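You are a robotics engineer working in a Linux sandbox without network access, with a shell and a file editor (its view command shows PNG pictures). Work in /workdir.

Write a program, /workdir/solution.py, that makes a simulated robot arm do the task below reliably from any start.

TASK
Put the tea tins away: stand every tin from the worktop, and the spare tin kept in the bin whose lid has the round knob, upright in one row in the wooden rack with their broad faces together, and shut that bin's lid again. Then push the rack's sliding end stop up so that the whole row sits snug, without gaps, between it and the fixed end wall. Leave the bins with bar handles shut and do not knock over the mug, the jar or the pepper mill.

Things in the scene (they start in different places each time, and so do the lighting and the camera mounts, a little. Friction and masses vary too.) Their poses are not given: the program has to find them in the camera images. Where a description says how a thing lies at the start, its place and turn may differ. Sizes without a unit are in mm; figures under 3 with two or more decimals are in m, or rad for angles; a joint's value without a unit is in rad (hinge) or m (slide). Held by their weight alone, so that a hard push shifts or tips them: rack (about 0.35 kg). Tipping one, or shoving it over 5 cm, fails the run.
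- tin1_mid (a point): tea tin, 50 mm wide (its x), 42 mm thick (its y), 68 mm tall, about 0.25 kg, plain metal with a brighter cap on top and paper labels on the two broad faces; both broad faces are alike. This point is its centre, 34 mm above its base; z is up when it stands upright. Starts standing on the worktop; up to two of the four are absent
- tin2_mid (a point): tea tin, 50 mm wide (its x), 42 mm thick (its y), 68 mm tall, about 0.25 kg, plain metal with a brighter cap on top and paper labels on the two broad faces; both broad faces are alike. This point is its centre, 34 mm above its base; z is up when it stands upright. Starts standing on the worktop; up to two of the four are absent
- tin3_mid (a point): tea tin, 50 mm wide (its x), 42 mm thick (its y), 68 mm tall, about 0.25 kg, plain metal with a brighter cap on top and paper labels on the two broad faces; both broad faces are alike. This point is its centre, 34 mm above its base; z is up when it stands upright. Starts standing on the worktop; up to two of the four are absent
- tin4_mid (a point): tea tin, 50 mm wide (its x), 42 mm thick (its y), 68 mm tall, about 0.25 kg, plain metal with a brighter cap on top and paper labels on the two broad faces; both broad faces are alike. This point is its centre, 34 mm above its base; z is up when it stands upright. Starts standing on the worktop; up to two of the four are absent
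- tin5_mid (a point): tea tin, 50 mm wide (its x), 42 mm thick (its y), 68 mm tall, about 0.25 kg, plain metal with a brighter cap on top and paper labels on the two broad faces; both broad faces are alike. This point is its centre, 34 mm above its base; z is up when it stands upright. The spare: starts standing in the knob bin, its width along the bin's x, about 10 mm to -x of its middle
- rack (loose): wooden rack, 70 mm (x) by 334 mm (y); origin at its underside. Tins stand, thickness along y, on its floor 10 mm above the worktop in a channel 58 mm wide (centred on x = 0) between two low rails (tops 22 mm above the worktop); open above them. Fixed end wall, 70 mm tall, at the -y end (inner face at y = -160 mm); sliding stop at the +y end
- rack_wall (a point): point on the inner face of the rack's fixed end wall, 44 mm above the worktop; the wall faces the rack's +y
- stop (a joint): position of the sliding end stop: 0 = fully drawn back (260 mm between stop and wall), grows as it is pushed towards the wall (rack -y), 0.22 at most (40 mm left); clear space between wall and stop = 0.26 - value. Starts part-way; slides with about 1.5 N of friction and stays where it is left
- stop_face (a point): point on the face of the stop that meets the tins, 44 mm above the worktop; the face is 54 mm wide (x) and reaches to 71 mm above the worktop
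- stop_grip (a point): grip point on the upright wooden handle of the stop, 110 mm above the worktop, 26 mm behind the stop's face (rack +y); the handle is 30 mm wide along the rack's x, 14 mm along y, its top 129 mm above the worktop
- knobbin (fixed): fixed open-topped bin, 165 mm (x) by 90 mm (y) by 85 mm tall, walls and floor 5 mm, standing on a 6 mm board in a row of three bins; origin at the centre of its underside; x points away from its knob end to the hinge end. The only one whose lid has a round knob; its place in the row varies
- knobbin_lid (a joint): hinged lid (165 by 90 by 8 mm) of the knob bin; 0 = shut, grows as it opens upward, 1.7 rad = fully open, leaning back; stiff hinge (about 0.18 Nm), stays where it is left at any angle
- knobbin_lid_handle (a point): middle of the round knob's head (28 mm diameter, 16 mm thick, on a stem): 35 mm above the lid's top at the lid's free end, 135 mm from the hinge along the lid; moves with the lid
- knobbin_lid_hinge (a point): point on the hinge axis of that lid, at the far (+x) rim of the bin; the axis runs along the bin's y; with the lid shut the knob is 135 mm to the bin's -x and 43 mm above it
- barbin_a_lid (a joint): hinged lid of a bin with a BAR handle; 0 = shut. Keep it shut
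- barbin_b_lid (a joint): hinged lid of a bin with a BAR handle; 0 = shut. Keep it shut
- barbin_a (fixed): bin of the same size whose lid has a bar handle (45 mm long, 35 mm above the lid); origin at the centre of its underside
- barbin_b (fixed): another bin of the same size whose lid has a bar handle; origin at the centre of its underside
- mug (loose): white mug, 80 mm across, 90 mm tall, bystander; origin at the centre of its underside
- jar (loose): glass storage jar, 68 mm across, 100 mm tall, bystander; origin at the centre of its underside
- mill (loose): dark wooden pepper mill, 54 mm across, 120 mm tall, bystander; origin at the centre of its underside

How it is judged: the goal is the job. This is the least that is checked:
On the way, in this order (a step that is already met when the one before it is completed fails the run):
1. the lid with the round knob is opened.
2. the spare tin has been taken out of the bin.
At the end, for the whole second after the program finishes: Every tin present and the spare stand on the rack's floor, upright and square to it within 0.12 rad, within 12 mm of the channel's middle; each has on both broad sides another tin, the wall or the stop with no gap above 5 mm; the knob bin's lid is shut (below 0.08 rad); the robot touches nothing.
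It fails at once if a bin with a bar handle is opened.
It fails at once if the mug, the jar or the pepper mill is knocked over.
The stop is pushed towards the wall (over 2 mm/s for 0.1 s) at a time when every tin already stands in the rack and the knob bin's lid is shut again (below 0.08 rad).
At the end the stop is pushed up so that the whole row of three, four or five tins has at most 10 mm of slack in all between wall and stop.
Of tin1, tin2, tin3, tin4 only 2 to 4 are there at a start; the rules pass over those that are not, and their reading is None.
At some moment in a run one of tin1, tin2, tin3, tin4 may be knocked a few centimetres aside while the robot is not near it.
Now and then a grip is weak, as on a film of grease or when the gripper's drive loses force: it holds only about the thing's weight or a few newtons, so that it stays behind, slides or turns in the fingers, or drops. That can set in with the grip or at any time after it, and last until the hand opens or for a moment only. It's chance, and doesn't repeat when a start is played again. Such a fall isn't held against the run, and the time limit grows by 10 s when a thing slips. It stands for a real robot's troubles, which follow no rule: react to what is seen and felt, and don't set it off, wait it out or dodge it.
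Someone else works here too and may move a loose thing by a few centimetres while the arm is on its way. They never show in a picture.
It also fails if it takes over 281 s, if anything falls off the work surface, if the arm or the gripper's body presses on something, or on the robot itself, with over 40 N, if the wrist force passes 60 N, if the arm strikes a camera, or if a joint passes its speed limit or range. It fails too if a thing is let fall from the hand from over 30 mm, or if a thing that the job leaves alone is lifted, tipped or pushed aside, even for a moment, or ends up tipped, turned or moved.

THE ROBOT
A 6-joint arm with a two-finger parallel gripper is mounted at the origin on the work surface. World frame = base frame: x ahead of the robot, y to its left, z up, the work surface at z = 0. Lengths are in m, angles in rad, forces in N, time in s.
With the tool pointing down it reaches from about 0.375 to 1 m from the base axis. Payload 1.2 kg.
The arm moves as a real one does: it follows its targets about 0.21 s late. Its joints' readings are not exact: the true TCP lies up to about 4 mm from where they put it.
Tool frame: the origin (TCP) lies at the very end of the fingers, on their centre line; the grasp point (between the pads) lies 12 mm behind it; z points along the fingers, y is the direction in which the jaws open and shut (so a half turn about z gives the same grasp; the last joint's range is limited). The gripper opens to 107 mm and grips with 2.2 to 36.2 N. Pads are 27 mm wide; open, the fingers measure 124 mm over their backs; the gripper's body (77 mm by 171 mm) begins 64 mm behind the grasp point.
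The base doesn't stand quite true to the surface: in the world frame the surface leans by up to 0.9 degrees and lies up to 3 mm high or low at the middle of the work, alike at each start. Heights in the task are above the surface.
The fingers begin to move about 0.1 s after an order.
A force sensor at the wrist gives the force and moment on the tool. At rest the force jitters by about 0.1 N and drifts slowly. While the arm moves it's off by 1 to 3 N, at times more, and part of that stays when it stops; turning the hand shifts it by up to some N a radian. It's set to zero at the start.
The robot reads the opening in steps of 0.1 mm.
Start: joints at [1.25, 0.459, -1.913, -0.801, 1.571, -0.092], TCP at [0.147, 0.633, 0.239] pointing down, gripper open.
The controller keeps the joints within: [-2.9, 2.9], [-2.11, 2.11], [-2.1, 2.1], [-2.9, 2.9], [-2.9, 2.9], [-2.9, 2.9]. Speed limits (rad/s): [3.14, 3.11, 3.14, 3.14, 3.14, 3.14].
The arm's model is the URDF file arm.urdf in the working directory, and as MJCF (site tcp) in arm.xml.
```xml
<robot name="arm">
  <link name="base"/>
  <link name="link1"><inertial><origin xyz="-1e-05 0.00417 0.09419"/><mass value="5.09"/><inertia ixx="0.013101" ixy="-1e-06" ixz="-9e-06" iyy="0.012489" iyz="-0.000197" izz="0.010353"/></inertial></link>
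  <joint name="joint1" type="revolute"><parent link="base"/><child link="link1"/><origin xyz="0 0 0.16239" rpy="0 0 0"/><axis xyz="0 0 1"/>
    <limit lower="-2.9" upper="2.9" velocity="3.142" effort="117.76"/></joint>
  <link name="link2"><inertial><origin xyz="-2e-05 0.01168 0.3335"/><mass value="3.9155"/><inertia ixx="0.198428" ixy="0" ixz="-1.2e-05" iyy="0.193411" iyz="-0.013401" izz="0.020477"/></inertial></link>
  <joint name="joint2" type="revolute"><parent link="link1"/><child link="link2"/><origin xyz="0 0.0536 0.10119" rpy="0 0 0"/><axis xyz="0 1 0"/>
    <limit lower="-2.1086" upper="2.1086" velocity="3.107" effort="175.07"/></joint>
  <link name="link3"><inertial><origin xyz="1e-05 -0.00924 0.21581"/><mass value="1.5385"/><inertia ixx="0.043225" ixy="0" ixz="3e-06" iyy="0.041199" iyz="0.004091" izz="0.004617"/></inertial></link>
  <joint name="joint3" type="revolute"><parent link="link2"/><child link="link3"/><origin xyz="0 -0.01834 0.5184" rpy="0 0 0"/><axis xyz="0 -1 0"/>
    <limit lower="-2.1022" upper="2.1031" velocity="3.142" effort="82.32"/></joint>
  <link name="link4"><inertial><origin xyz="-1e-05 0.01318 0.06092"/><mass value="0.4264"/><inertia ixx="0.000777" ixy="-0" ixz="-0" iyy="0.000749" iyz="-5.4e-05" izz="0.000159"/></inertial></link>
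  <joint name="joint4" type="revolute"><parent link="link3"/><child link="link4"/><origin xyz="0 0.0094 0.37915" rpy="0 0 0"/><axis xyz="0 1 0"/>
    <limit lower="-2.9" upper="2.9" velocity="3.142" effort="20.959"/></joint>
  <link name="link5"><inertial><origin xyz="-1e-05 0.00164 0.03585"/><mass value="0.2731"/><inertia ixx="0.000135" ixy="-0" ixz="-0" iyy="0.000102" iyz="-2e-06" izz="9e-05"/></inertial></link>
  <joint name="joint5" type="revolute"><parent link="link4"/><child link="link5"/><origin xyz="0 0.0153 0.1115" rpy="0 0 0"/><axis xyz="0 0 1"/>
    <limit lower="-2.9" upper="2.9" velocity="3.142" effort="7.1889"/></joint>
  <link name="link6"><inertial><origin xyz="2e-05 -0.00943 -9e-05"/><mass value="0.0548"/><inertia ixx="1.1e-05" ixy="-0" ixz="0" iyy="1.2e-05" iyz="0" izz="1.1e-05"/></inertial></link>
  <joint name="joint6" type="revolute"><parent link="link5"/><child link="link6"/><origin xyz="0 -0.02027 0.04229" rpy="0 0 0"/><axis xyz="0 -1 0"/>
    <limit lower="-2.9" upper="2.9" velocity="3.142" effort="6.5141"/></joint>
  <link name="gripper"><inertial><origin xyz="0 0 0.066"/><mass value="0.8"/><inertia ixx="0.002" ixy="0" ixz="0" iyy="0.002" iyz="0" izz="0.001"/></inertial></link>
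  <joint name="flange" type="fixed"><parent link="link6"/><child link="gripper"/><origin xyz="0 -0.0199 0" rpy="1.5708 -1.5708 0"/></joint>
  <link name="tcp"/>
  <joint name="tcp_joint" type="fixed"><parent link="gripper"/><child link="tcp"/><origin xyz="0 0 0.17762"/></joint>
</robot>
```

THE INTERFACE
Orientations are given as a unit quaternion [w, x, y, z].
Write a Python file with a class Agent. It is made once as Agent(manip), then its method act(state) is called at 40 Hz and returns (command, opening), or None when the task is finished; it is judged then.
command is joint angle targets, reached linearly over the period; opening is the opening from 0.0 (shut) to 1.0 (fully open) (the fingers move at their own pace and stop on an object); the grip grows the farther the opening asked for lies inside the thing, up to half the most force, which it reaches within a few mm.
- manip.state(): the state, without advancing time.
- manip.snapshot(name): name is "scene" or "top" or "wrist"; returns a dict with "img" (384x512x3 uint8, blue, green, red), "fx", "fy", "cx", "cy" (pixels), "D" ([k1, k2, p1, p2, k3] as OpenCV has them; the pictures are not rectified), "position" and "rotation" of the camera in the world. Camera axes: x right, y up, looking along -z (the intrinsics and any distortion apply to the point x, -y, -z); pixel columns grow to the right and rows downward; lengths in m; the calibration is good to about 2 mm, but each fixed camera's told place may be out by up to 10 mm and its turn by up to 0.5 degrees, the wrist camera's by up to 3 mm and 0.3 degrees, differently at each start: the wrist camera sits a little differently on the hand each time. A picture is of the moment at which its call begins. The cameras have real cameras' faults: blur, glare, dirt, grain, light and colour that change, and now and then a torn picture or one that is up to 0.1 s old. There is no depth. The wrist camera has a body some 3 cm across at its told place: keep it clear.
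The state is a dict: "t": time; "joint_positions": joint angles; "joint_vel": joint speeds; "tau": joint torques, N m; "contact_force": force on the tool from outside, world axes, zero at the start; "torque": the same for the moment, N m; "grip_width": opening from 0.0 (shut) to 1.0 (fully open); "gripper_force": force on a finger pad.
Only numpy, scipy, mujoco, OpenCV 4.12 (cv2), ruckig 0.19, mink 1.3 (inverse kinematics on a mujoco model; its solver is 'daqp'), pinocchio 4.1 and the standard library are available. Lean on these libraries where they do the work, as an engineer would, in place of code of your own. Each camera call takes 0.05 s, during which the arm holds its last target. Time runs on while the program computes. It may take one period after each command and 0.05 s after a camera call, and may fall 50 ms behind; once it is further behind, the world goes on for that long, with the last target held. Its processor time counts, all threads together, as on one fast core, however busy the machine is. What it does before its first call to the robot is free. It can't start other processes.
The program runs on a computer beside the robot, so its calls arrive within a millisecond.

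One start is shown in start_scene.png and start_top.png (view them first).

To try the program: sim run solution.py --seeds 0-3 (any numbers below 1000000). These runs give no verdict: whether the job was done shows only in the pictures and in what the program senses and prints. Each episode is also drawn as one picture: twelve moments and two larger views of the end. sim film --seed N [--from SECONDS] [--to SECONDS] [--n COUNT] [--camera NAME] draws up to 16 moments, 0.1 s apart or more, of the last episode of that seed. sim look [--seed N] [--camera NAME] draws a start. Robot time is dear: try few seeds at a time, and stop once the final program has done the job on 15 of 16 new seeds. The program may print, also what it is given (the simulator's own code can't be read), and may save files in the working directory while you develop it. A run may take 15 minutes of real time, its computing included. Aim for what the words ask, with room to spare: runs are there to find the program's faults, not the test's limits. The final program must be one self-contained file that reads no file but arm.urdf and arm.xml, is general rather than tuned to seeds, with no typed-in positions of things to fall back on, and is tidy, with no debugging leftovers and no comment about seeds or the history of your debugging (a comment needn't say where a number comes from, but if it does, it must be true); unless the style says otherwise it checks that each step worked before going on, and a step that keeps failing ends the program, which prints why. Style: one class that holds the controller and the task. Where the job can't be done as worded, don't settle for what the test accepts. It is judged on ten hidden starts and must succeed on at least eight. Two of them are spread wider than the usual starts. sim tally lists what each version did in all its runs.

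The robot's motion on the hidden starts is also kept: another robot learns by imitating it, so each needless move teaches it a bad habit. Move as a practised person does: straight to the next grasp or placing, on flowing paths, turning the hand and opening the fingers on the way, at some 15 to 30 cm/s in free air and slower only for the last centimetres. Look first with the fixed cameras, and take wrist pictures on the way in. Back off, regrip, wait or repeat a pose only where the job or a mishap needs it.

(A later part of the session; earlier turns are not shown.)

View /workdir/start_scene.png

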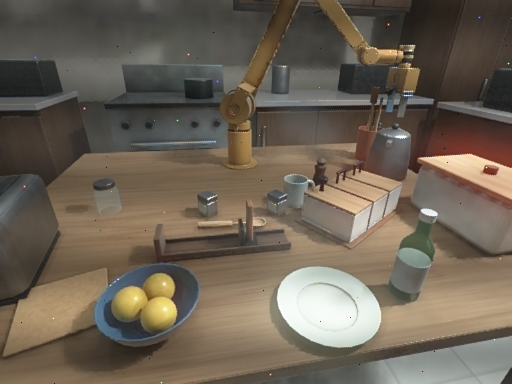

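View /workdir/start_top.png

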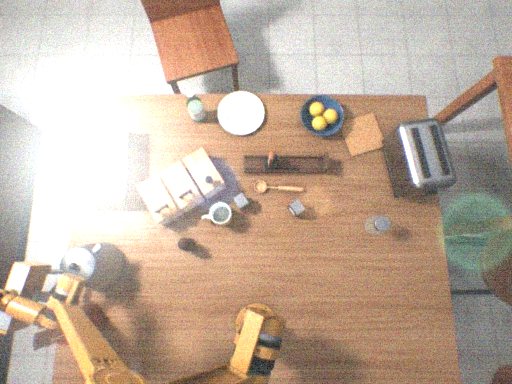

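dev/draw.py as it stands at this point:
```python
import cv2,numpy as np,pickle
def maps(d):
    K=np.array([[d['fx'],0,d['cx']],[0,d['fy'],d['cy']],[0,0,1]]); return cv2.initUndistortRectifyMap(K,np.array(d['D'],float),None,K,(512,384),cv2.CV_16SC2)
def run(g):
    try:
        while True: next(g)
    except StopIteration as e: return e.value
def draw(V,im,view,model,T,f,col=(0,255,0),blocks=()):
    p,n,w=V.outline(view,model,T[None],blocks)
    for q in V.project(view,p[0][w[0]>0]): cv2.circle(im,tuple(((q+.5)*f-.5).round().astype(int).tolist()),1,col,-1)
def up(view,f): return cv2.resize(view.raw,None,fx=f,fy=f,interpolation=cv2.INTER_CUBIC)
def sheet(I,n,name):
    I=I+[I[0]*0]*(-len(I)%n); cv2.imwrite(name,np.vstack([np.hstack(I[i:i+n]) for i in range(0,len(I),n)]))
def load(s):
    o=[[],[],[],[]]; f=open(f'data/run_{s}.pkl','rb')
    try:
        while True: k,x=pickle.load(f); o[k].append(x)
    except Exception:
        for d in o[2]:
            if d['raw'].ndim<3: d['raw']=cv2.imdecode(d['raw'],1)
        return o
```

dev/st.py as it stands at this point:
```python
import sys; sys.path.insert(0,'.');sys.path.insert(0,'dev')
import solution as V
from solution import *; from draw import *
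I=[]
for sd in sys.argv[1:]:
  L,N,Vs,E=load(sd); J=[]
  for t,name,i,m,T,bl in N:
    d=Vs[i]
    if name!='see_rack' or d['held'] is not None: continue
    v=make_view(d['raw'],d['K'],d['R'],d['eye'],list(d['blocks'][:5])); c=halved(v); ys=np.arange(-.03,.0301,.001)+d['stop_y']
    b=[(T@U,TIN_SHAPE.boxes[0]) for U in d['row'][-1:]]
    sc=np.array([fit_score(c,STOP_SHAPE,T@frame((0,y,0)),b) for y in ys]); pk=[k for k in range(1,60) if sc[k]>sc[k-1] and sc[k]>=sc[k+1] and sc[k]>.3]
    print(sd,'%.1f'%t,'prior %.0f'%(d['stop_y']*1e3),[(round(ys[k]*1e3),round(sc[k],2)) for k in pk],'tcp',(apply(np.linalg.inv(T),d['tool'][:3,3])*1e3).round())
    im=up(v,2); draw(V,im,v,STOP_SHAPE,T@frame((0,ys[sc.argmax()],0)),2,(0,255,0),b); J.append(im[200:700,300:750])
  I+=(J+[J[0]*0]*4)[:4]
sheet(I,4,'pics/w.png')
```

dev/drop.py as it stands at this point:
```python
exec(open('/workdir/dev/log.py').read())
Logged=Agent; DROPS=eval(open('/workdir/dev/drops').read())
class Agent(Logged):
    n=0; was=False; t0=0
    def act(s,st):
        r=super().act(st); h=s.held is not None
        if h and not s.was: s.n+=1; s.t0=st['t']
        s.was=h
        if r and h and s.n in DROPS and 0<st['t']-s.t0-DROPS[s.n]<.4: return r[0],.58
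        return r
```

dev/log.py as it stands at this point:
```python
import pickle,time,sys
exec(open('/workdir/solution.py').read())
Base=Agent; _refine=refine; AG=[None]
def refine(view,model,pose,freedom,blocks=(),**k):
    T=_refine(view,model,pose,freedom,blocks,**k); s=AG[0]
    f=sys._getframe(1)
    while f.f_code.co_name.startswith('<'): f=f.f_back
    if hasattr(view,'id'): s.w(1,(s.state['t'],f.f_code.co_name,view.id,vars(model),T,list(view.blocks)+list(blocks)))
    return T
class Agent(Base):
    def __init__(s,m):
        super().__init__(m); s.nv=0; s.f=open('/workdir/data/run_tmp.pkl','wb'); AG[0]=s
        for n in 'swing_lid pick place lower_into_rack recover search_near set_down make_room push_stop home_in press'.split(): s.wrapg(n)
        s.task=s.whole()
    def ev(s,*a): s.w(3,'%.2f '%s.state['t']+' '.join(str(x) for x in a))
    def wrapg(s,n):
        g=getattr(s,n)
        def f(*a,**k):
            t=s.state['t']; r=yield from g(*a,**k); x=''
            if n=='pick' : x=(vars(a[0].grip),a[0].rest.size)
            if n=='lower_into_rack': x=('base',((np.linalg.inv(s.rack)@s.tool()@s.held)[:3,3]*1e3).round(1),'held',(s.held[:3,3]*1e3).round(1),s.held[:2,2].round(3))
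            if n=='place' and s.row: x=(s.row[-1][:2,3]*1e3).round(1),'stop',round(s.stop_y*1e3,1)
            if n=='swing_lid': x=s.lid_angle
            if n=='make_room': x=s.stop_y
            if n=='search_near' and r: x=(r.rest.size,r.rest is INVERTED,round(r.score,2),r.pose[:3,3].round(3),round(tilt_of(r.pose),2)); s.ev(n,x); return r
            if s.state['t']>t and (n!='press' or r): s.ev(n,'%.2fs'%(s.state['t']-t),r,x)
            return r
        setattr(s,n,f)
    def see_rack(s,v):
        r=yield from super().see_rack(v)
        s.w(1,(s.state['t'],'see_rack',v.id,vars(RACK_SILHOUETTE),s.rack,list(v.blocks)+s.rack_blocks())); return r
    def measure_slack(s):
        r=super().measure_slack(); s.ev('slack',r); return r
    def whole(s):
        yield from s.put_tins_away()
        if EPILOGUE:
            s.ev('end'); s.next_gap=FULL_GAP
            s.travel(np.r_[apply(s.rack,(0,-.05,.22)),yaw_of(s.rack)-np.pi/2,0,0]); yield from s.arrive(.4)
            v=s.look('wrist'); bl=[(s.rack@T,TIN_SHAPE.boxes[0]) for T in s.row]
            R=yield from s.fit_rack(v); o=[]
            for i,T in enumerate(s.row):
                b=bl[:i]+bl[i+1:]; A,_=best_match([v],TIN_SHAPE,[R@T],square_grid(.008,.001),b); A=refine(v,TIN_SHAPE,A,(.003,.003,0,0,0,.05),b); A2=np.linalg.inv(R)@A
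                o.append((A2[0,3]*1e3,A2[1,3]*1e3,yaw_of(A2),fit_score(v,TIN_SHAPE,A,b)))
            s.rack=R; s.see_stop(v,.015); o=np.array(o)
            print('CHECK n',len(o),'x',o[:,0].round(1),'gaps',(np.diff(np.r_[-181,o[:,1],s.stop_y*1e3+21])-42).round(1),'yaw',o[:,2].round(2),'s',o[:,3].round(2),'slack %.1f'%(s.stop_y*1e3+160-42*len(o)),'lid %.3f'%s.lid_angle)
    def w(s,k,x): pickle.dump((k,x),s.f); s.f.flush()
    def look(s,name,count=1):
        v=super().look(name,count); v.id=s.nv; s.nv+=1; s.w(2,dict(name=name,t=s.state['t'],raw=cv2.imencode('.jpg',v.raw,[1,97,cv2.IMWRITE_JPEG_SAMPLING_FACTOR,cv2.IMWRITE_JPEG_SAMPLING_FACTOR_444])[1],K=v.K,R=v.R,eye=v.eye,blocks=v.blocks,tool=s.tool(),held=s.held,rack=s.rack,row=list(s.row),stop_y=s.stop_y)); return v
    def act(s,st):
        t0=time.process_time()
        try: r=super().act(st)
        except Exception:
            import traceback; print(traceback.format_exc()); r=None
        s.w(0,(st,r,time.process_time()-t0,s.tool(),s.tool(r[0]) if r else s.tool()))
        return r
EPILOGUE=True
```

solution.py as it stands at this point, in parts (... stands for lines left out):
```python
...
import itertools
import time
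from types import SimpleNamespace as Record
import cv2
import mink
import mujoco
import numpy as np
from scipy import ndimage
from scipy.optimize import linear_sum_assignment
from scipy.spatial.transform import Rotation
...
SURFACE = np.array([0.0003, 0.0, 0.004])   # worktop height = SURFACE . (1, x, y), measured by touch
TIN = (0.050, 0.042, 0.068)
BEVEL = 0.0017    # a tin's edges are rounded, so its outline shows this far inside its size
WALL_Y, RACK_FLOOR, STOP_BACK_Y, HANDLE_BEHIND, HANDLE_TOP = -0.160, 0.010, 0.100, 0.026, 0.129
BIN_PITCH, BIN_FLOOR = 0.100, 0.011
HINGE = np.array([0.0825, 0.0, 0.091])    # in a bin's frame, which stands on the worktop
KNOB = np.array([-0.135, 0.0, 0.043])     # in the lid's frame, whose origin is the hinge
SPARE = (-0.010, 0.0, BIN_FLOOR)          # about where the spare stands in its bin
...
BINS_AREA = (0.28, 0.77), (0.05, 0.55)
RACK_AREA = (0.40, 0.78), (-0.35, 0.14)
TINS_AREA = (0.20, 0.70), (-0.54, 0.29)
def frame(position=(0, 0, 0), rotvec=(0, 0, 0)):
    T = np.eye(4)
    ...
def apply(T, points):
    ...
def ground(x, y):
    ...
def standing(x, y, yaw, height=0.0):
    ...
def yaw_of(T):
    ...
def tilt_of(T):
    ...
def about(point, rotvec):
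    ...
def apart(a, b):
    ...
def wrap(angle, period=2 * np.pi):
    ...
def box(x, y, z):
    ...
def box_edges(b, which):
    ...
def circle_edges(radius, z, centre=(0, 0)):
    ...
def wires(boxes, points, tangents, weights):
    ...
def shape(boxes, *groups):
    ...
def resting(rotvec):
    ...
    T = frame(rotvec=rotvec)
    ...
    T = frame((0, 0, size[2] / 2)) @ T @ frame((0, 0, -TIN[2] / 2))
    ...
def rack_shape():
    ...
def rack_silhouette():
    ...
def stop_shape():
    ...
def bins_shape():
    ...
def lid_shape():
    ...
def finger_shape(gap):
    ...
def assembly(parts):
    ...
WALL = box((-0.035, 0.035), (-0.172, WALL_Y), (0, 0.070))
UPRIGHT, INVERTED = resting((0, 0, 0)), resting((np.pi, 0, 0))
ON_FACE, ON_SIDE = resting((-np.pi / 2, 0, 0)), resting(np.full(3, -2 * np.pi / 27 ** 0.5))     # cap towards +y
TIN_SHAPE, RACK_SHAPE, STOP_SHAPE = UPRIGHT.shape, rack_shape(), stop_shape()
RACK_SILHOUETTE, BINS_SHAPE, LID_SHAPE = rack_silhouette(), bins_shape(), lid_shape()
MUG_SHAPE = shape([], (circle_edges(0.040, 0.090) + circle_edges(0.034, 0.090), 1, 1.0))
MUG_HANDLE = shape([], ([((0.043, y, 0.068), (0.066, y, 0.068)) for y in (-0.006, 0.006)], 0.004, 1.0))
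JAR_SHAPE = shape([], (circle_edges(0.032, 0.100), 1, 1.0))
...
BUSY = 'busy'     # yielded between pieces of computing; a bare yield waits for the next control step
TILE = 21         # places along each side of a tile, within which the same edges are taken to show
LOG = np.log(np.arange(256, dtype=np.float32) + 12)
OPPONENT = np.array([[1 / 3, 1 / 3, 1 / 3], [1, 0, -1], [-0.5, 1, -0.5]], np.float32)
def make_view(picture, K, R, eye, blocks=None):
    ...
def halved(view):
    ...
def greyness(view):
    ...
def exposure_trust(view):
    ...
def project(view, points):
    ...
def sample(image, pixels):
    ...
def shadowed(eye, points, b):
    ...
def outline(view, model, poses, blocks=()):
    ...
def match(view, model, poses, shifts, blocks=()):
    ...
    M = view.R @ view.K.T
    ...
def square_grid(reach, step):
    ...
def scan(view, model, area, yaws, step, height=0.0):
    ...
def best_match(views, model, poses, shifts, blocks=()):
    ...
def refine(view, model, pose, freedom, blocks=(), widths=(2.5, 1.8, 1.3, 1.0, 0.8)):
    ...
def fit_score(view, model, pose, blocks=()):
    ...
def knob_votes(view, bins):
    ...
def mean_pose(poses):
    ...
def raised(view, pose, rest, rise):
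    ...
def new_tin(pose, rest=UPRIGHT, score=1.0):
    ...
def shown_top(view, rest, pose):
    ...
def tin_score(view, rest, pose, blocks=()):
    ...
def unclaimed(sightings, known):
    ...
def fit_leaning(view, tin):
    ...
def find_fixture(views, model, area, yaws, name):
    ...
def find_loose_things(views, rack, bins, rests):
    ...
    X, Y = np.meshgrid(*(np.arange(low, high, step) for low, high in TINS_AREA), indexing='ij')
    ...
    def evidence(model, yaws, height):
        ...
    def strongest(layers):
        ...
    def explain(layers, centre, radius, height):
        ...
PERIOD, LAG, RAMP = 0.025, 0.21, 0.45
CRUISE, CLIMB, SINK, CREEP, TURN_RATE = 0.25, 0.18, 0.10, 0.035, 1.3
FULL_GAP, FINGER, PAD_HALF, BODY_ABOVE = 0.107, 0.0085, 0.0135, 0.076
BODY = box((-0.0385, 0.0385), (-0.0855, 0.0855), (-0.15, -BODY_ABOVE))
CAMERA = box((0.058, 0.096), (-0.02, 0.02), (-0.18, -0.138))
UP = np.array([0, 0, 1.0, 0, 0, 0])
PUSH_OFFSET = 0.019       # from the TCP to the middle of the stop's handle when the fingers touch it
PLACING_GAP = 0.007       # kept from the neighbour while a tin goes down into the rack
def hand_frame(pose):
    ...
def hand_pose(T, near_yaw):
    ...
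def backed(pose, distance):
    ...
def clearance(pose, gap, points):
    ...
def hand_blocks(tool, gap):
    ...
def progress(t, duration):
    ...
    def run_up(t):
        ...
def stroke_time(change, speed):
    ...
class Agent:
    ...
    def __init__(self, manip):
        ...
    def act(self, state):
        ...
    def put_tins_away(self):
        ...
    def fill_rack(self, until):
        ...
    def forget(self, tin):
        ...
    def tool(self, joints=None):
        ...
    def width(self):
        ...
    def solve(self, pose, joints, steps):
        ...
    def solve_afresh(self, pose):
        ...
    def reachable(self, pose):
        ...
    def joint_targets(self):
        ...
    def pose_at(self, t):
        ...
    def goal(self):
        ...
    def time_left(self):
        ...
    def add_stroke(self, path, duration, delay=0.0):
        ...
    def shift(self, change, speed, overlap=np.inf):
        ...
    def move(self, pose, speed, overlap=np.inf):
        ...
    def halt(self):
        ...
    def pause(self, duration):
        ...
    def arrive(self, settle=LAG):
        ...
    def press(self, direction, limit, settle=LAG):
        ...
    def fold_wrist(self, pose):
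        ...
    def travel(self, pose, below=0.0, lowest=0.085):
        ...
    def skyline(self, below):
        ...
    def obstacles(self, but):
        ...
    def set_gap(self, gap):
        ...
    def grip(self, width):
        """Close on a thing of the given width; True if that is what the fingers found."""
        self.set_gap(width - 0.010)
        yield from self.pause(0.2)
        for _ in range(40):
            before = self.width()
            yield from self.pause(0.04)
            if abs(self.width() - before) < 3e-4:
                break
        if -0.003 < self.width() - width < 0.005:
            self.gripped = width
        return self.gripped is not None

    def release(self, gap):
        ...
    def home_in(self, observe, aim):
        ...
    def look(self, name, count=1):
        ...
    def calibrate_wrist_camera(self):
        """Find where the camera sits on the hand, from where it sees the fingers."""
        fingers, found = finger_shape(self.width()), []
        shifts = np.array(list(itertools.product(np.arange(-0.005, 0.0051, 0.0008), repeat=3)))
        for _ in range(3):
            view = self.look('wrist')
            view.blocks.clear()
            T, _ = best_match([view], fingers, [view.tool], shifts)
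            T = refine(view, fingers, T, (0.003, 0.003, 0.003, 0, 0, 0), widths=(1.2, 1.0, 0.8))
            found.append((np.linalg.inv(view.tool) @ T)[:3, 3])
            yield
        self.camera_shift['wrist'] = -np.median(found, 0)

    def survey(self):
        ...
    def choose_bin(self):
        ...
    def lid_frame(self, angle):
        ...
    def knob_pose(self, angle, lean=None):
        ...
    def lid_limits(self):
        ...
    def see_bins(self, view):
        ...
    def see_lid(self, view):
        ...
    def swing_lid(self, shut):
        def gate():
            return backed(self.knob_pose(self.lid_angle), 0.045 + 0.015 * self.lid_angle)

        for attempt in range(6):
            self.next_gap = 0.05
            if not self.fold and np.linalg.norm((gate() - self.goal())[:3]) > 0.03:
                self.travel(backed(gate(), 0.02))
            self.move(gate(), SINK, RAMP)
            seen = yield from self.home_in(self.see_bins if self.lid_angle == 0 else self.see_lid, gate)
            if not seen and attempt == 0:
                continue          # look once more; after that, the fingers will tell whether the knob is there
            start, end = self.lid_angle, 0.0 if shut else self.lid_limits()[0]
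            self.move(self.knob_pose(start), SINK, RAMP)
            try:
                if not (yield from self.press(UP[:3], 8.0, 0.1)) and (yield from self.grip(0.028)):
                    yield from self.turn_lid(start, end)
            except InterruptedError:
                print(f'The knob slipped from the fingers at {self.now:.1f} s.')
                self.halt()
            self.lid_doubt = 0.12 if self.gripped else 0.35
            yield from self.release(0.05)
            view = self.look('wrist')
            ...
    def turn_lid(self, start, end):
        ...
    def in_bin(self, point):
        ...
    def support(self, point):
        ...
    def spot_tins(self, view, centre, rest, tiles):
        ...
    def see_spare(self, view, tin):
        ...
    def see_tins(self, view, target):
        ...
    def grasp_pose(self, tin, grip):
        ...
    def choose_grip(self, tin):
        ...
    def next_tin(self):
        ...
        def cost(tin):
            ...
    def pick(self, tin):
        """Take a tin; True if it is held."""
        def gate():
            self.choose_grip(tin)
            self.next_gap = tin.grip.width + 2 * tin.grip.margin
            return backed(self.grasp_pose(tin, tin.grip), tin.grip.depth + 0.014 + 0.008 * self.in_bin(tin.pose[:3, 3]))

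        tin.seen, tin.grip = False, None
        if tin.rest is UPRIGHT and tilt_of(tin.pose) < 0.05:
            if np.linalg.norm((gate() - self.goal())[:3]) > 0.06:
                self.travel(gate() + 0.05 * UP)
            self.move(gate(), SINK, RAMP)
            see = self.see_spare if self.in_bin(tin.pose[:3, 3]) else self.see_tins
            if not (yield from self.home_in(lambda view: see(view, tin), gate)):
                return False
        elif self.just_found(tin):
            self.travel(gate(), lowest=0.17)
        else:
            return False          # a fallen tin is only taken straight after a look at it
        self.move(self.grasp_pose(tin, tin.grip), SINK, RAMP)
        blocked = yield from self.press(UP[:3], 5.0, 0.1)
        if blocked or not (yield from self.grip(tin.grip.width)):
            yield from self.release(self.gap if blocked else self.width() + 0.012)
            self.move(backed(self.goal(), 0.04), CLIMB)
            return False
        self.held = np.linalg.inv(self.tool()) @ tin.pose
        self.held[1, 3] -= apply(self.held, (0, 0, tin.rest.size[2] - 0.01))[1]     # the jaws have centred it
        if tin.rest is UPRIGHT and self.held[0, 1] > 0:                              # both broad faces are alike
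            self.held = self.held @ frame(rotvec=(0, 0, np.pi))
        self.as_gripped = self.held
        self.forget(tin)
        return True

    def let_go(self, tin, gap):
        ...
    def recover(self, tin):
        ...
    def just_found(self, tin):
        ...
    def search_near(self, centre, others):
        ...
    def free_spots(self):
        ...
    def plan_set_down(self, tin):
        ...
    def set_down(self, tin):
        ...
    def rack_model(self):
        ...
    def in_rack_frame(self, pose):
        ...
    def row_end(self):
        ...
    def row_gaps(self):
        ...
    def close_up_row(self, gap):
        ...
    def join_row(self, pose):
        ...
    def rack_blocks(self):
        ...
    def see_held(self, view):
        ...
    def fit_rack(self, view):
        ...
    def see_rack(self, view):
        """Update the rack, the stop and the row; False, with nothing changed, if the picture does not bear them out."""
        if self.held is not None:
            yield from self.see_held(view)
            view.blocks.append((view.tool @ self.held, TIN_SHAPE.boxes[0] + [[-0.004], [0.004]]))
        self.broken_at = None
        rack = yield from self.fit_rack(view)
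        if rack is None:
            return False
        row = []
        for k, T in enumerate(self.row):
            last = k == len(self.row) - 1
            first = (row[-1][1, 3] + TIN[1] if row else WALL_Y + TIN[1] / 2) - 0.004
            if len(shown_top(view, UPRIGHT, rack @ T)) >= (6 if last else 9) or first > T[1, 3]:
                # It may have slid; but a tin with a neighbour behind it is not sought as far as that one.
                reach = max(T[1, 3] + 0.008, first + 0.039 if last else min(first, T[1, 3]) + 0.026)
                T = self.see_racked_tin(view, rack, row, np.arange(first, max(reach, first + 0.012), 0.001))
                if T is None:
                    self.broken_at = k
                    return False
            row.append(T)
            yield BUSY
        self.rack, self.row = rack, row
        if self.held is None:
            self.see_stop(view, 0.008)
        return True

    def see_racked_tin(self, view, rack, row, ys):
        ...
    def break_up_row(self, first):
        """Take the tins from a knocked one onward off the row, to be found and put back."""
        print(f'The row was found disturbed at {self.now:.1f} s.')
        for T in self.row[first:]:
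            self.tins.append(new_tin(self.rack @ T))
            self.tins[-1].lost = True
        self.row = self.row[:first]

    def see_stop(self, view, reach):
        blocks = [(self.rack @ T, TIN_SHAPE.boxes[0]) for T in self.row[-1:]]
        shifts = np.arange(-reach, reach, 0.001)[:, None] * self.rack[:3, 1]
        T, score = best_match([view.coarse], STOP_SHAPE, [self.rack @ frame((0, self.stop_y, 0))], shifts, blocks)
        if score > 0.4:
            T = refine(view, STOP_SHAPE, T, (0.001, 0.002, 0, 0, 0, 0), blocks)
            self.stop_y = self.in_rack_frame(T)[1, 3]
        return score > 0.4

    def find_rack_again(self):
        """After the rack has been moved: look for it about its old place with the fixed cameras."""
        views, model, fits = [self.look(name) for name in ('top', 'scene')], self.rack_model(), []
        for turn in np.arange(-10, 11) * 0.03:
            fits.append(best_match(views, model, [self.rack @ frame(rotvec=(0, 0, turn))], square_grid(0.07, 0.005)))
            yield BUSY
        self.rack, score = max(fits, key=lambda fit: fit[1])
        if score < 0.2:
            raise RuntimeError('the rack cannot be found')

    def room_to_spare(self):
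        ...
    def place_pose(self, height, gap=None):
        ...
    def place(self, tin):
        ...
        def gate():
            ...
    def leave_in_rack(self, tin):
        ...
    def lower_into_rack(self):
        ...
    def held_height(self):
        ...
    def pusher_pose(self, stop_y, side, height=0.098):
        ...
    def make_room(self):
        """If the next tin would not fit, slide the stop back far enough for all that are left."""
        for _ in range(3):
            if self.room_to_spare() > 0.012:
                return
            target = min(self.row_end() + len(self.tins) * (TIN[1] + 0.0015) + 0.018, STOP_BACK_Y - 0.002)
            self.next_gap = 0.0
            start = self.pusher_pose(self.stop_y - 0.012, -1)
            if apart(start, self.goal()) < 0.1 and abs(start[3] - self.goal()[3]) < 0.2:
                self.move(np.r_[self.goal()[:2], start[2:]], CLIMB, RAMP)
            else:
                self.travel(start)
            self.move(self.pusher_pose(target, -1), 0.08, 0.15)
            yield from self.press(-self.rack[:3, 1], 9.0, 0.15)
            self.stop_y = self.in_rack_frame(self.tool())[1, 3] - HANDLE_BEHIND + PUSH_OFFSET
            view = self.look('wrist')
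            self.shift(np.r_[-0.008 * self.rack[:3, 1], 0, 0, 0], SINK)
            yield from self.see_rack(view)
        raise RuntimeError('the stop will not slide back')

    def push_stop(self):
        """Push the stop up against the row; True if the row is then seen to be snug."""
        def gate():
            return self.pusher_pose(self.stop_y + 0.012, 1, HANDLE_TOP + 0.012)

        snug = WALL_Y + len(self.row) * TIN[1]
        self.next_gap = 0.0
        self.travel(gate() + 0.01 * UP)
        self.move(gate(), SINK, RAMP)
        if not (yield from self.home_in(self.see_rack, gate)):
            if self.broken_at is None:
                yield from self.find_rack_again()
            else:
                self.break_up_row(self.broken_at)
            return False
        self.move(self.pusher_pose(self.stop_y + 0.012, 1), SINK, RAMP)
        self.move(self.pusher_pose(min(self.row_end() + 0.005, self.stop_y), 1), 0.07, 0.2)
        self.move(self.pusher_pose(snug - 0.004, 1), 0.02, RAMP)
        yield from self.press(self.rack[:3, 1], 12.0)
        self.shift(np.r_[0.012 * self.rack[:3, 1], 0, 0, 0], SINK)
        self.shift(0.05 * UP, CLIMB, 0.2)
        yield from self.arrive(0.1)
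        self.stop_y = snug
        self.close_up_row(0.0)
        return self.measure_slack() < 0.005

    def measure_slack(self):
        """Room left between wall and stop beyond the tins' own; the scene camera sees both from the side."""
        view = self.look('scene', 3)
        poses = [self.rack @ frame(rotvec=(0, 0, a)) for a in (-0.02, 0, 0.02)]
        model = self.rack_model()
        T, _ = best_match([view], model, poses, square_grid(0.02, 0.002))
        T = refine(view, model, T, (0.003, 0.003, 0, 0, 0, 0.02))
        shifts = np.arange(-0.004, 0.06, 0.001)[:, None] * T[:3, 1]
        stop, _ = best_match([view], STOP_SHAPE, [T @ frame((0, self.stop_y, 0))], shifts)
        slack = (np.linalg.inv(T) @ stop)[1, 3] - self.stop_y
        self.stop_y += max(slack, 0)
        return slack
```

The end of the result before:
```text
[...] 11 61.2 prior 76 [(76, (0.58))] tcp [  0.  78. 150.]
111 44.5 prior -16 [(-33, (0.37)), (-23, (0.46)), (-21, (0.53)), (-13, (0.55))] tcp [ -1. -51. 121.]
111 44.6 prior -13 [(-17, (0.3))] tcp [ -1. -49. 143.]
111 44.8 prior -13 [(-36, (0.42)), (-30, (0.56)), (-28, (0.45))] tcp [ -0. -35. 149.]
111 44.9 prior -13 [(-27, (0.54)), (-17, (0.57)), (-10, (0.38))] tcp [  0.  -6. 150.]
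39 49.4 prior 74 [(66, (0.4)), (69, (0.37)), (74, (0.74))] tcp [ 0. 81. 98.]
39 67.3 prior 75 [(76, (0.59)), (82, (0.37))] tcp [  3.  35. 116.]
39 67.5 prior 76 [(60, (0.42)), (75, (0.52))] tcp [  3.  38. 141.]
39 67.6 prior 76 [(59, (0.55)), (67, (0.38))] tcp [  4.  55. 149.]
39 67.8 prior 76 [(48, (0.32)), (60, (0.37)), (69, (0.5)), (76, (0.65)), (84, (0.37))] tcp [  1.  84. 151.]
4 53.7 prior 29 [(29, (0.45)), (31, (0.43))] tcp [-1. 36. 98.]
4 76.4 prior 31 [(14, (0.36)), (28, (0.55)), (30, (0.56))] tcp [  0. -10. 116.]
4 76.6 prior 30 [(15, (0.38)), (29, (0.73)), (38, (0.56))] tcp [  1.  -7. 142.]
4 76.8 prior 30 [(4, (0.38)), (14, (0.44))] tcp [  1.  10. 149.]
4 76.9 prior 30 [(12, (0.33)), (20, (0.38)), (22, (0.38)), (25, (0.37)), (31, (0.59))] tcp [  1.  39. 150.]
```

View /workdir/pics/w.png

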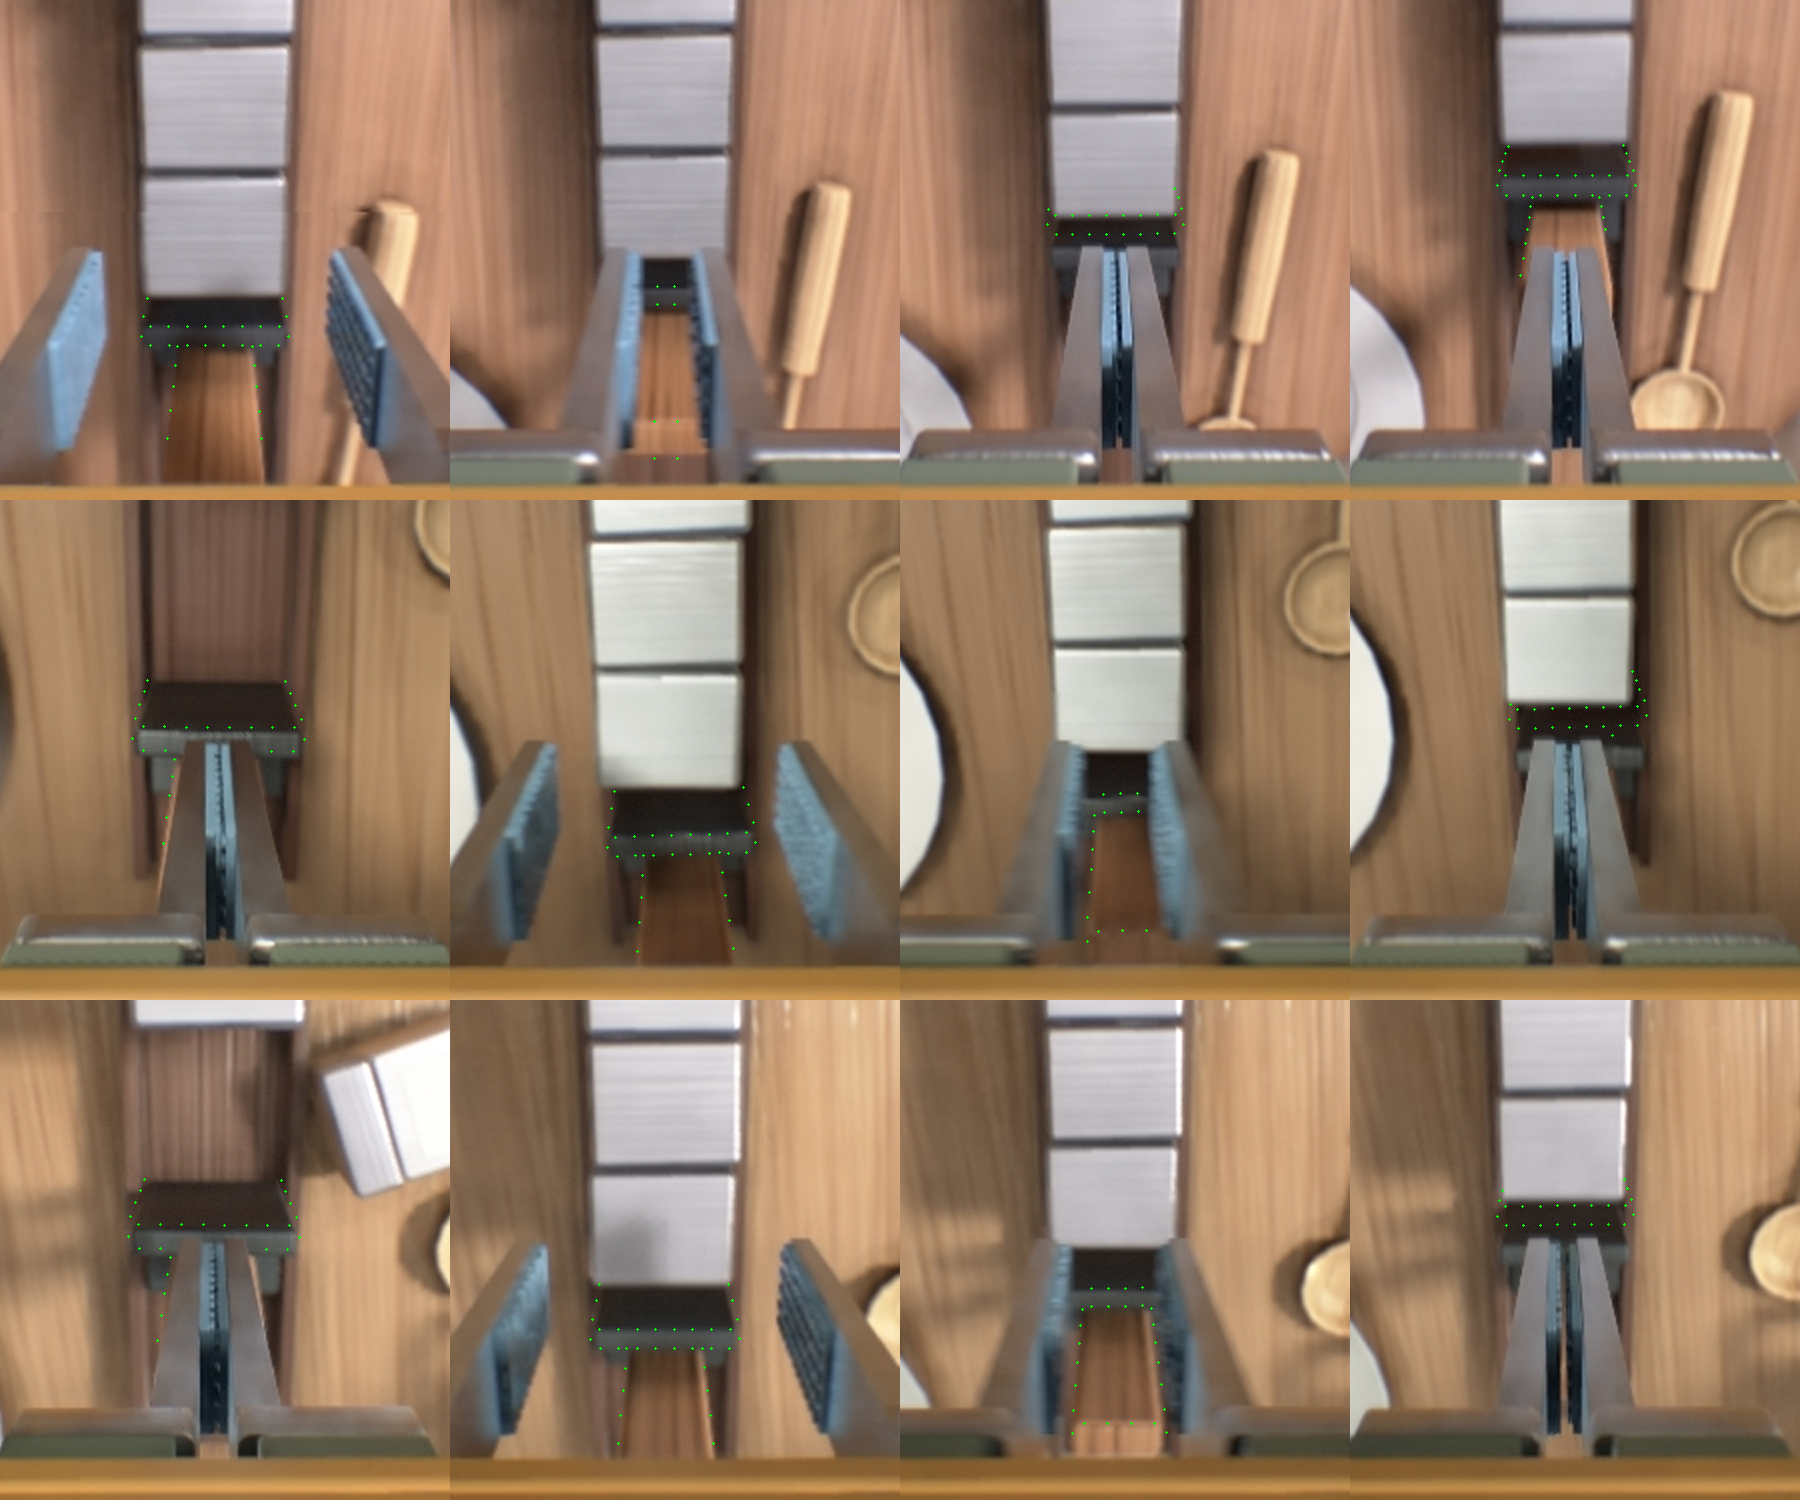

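```bash
cd /workdir; export OPENBLAS_NUM_THREADS=1; cat > /tmp/p.py <<'E'
exec(open('dev/ed.py').read())
rep("""        self.rack, self.row = rack, row
        if self.held is None:
            self.see_stop(view, 0.008)
""","""        self.rack, self.row = rack, row
        self.stop_y = max(self.stop_y, self.row_end())
""")
rep("Update the rack, the stop and the row;","Update the rack and the row;")
between("    def see_stop(","    def find_rack_again","")
between("            view = self.look('wrist')\n            self.shift(np.r_[-0.008","        raise RuntimeError('the stop will not slide back')","""            self.shift(np.r_[-0.008 * self.rack[:3, 1], 0, 0, 0], SINK)
""")
between("    def push_stop(",None,'''    def push_stop(self):
        """Push the stop up against the row; True if the row is then seen to be snug."""
        def gate():
            return self.pusher_pose(self.stop_y + 0.016, 1, HANDLE_TOP + 0.012)

        snug = WALL_Y + len(self.row) * TIN[1]
        self.next_gap = 0.0
        self.travel(gate() + 0.01 * UP)
        self.move(gate(), SINK, RAMP)
        if not (yield from self.home_in(self.see_rack, gate)):
            if self.broken_at is None:
                yield from self.find_rack_again()
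            else:
                self.break_up_row(self.broken_at)
            return False
        self.move(self.pusher_pose(self.stop_y + 0.016, 1), 0.065, 0.3)
        if not (yield from self.press(UP[:3], 5.0, -0.2)):
            self.move(self.pusher_pose(min(self.row_end() + 0.005, self.stop_y), 1), 0.07, 0.2)
            self.move(self.pusher_pose(snug - 0.004, 1), 0.02, RAMP)
            yield from self.press(self.rack[:3, 1], 12.0)
            self.stop_y = snug
            self.close_up_row(0.0)
        self.shift(np.r_[0.012 * self.rack[:3, 1], 0, 0, 0], SINK)
        self.shift(0.05 * UP, CLIMB, 0.2)
        yield from self.arrive(0.1)
        yield from self.see_stop(self.look('scene', 3))
        return self.stop_y - snug < 0.004

    def see_stop(self, view):
        """Check where the stop stands in the rack, in a picture from the scene camera, which sees it from the side."""
        model = self.rack_model()
        poses = [self.rack @ frame(rotvec=(0, 0, a)) for a in (-0.02, 0, 0.02)]
        T, _ = best_match([view], model, poses, square_grid(0.02, 0.002))
        yield BUSY
        T = refine(view, model, T, (0.003, 0.003, 0, 0, 0, 0.02))
        ys = np.arange(self.row_end() - 0.002, STOP_BACK_Y + 0.01, 0.001)
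        scores = match(view, STOP_SHAPE, [T @ frame((0, self.stop_y, 0))], (ys - self.stop_y)[:, None] * T[:3, 1])[0]
        if scores.max() > max(scores[np.abs(ys - self.stop_y) < 0.0035].max() + 0.1, 0.35):
            self.stop_y = ys[scores.argmax()]
''')
rep("""        self.set_gap(width - 0.010)
        yield from self.pause(0.2)
""","""        self.set_gap(width - 0.010)
        yield from self.pause(0.2)
""")
rep("""        blocked = yield from self.press(UP[:3], 5.0, 0.1)
""","""        blocked = yield from self.press(UP[:3], 5.0, 0.05)
        if self.row:
            yield from self.see_stop(self.look('scene'))      # while the hand is away from it
""")
save()
s=open('dev/log.py').read()
i=s.index("    def measure_slack"); j=s.index("    def whole")
s=s[:i]+"""    def see_stop(s,v):
        a=s.stop_y; yield from super().see_stop(v)
        if a!=s.stop_y: s.ev('slack: stop moved',a,s.stop_y)
"""+s[j:]
s=s.replace("s.rack=R; s.see_stop(v,.015); o=np.array(o)","o=np.array(o); s.stop_y=(np.linalg.inv(R)@best_match([v],STOP_SHAPE,[R@frame((0,s.stop_y,0))],np.arange(-.003,.02,.0005)[:,None]*R[:3,1],bl[-1:])[0])[1,3]")
open('dev/log.py','w').write(s)
E
python /tmp/p.py; cat > dev/st.py <<'E'
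import sys; sys.path.insert(0,'.');sys.path.insert(0,'dev')
import solution as V
from solution import *; from draw import *
mm=V.match; last=[0]
def m2(*a,**k): last[0]=mm(*a,**k); return last[0]
V.match=m2
for sd in sys.argv[1:]:
  L,N,Vs,E=load(sd); a=Agent(None)
  for d in Vs:
    if d['name']!='scene' or d['rack'] is None: continue
    v=make_view(d['raw'],d['K'],d['R'],d['eye']); o=[]
    for e in (.006,.01,.025,0):
        a.rack,a.row,a.stop_y=d['rack'],d['row'],d['stop_y']+e; run(a.see_stop(v)); o.append(round((a.stop_y-d['stop_y'])*1e3))
    sc=last[0][0]; k=sc.argmax(); far=np.abs(np.arange(len(sc))-k)>5
    print(sd,'%.1f'%d['t'],o,'best %.2f at %.0f other %.2f'%(sc.max(),(a.row_end()-.002-d['stop_y'])*1e3+k,sc[far].max()))
E
python dev/st.py 26 31 38 43 45 41 37 8 18 11 111 39 4 2
```

```text
26 63.1 [-2, -2, -1, 0] best 0.50 at -1 other 0.34
31 57.1 [6, 3, 3, 0] best 0.48 at 2 other 0.21
38 64.3 [6, 3, 3, 0] best 0.44 at 2 other 0.27
43 47.7 [6, 0, 2, 0] best 0.55 at 0 other 0.36
45 53.3 [6, 10, 25, 0] best 0.33 at 2 other 0.21
41 45.3 [6, 3, 3, 0] best 0.45 at 3 other 0.27
37 46.1 [6, 0, 1, 0] best 0.50 at 0 other 0.29
8 54.2 [6, 0, 1, 0] best 0.55 at 0 other 0.36
18 63.0 [-1, -2, -2, 0] best 0.54 at -1 other 0.31
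11 64.7 [6, 1, 2, 0] best 0.60 at 1 other 0.36
111 48.3 [6, 0, 1, 0] best 0.50 at 1 other 0.26
39 71.3 [6, 0, 0, 0] best 0.41 at -0 other 0.23
4 80.3 [6, 0, 3, 0] best 0.53 at 1 other 0.38
2 86.2 [6, -2, -1, 0] best 0.41 at -1 other 0.17
```

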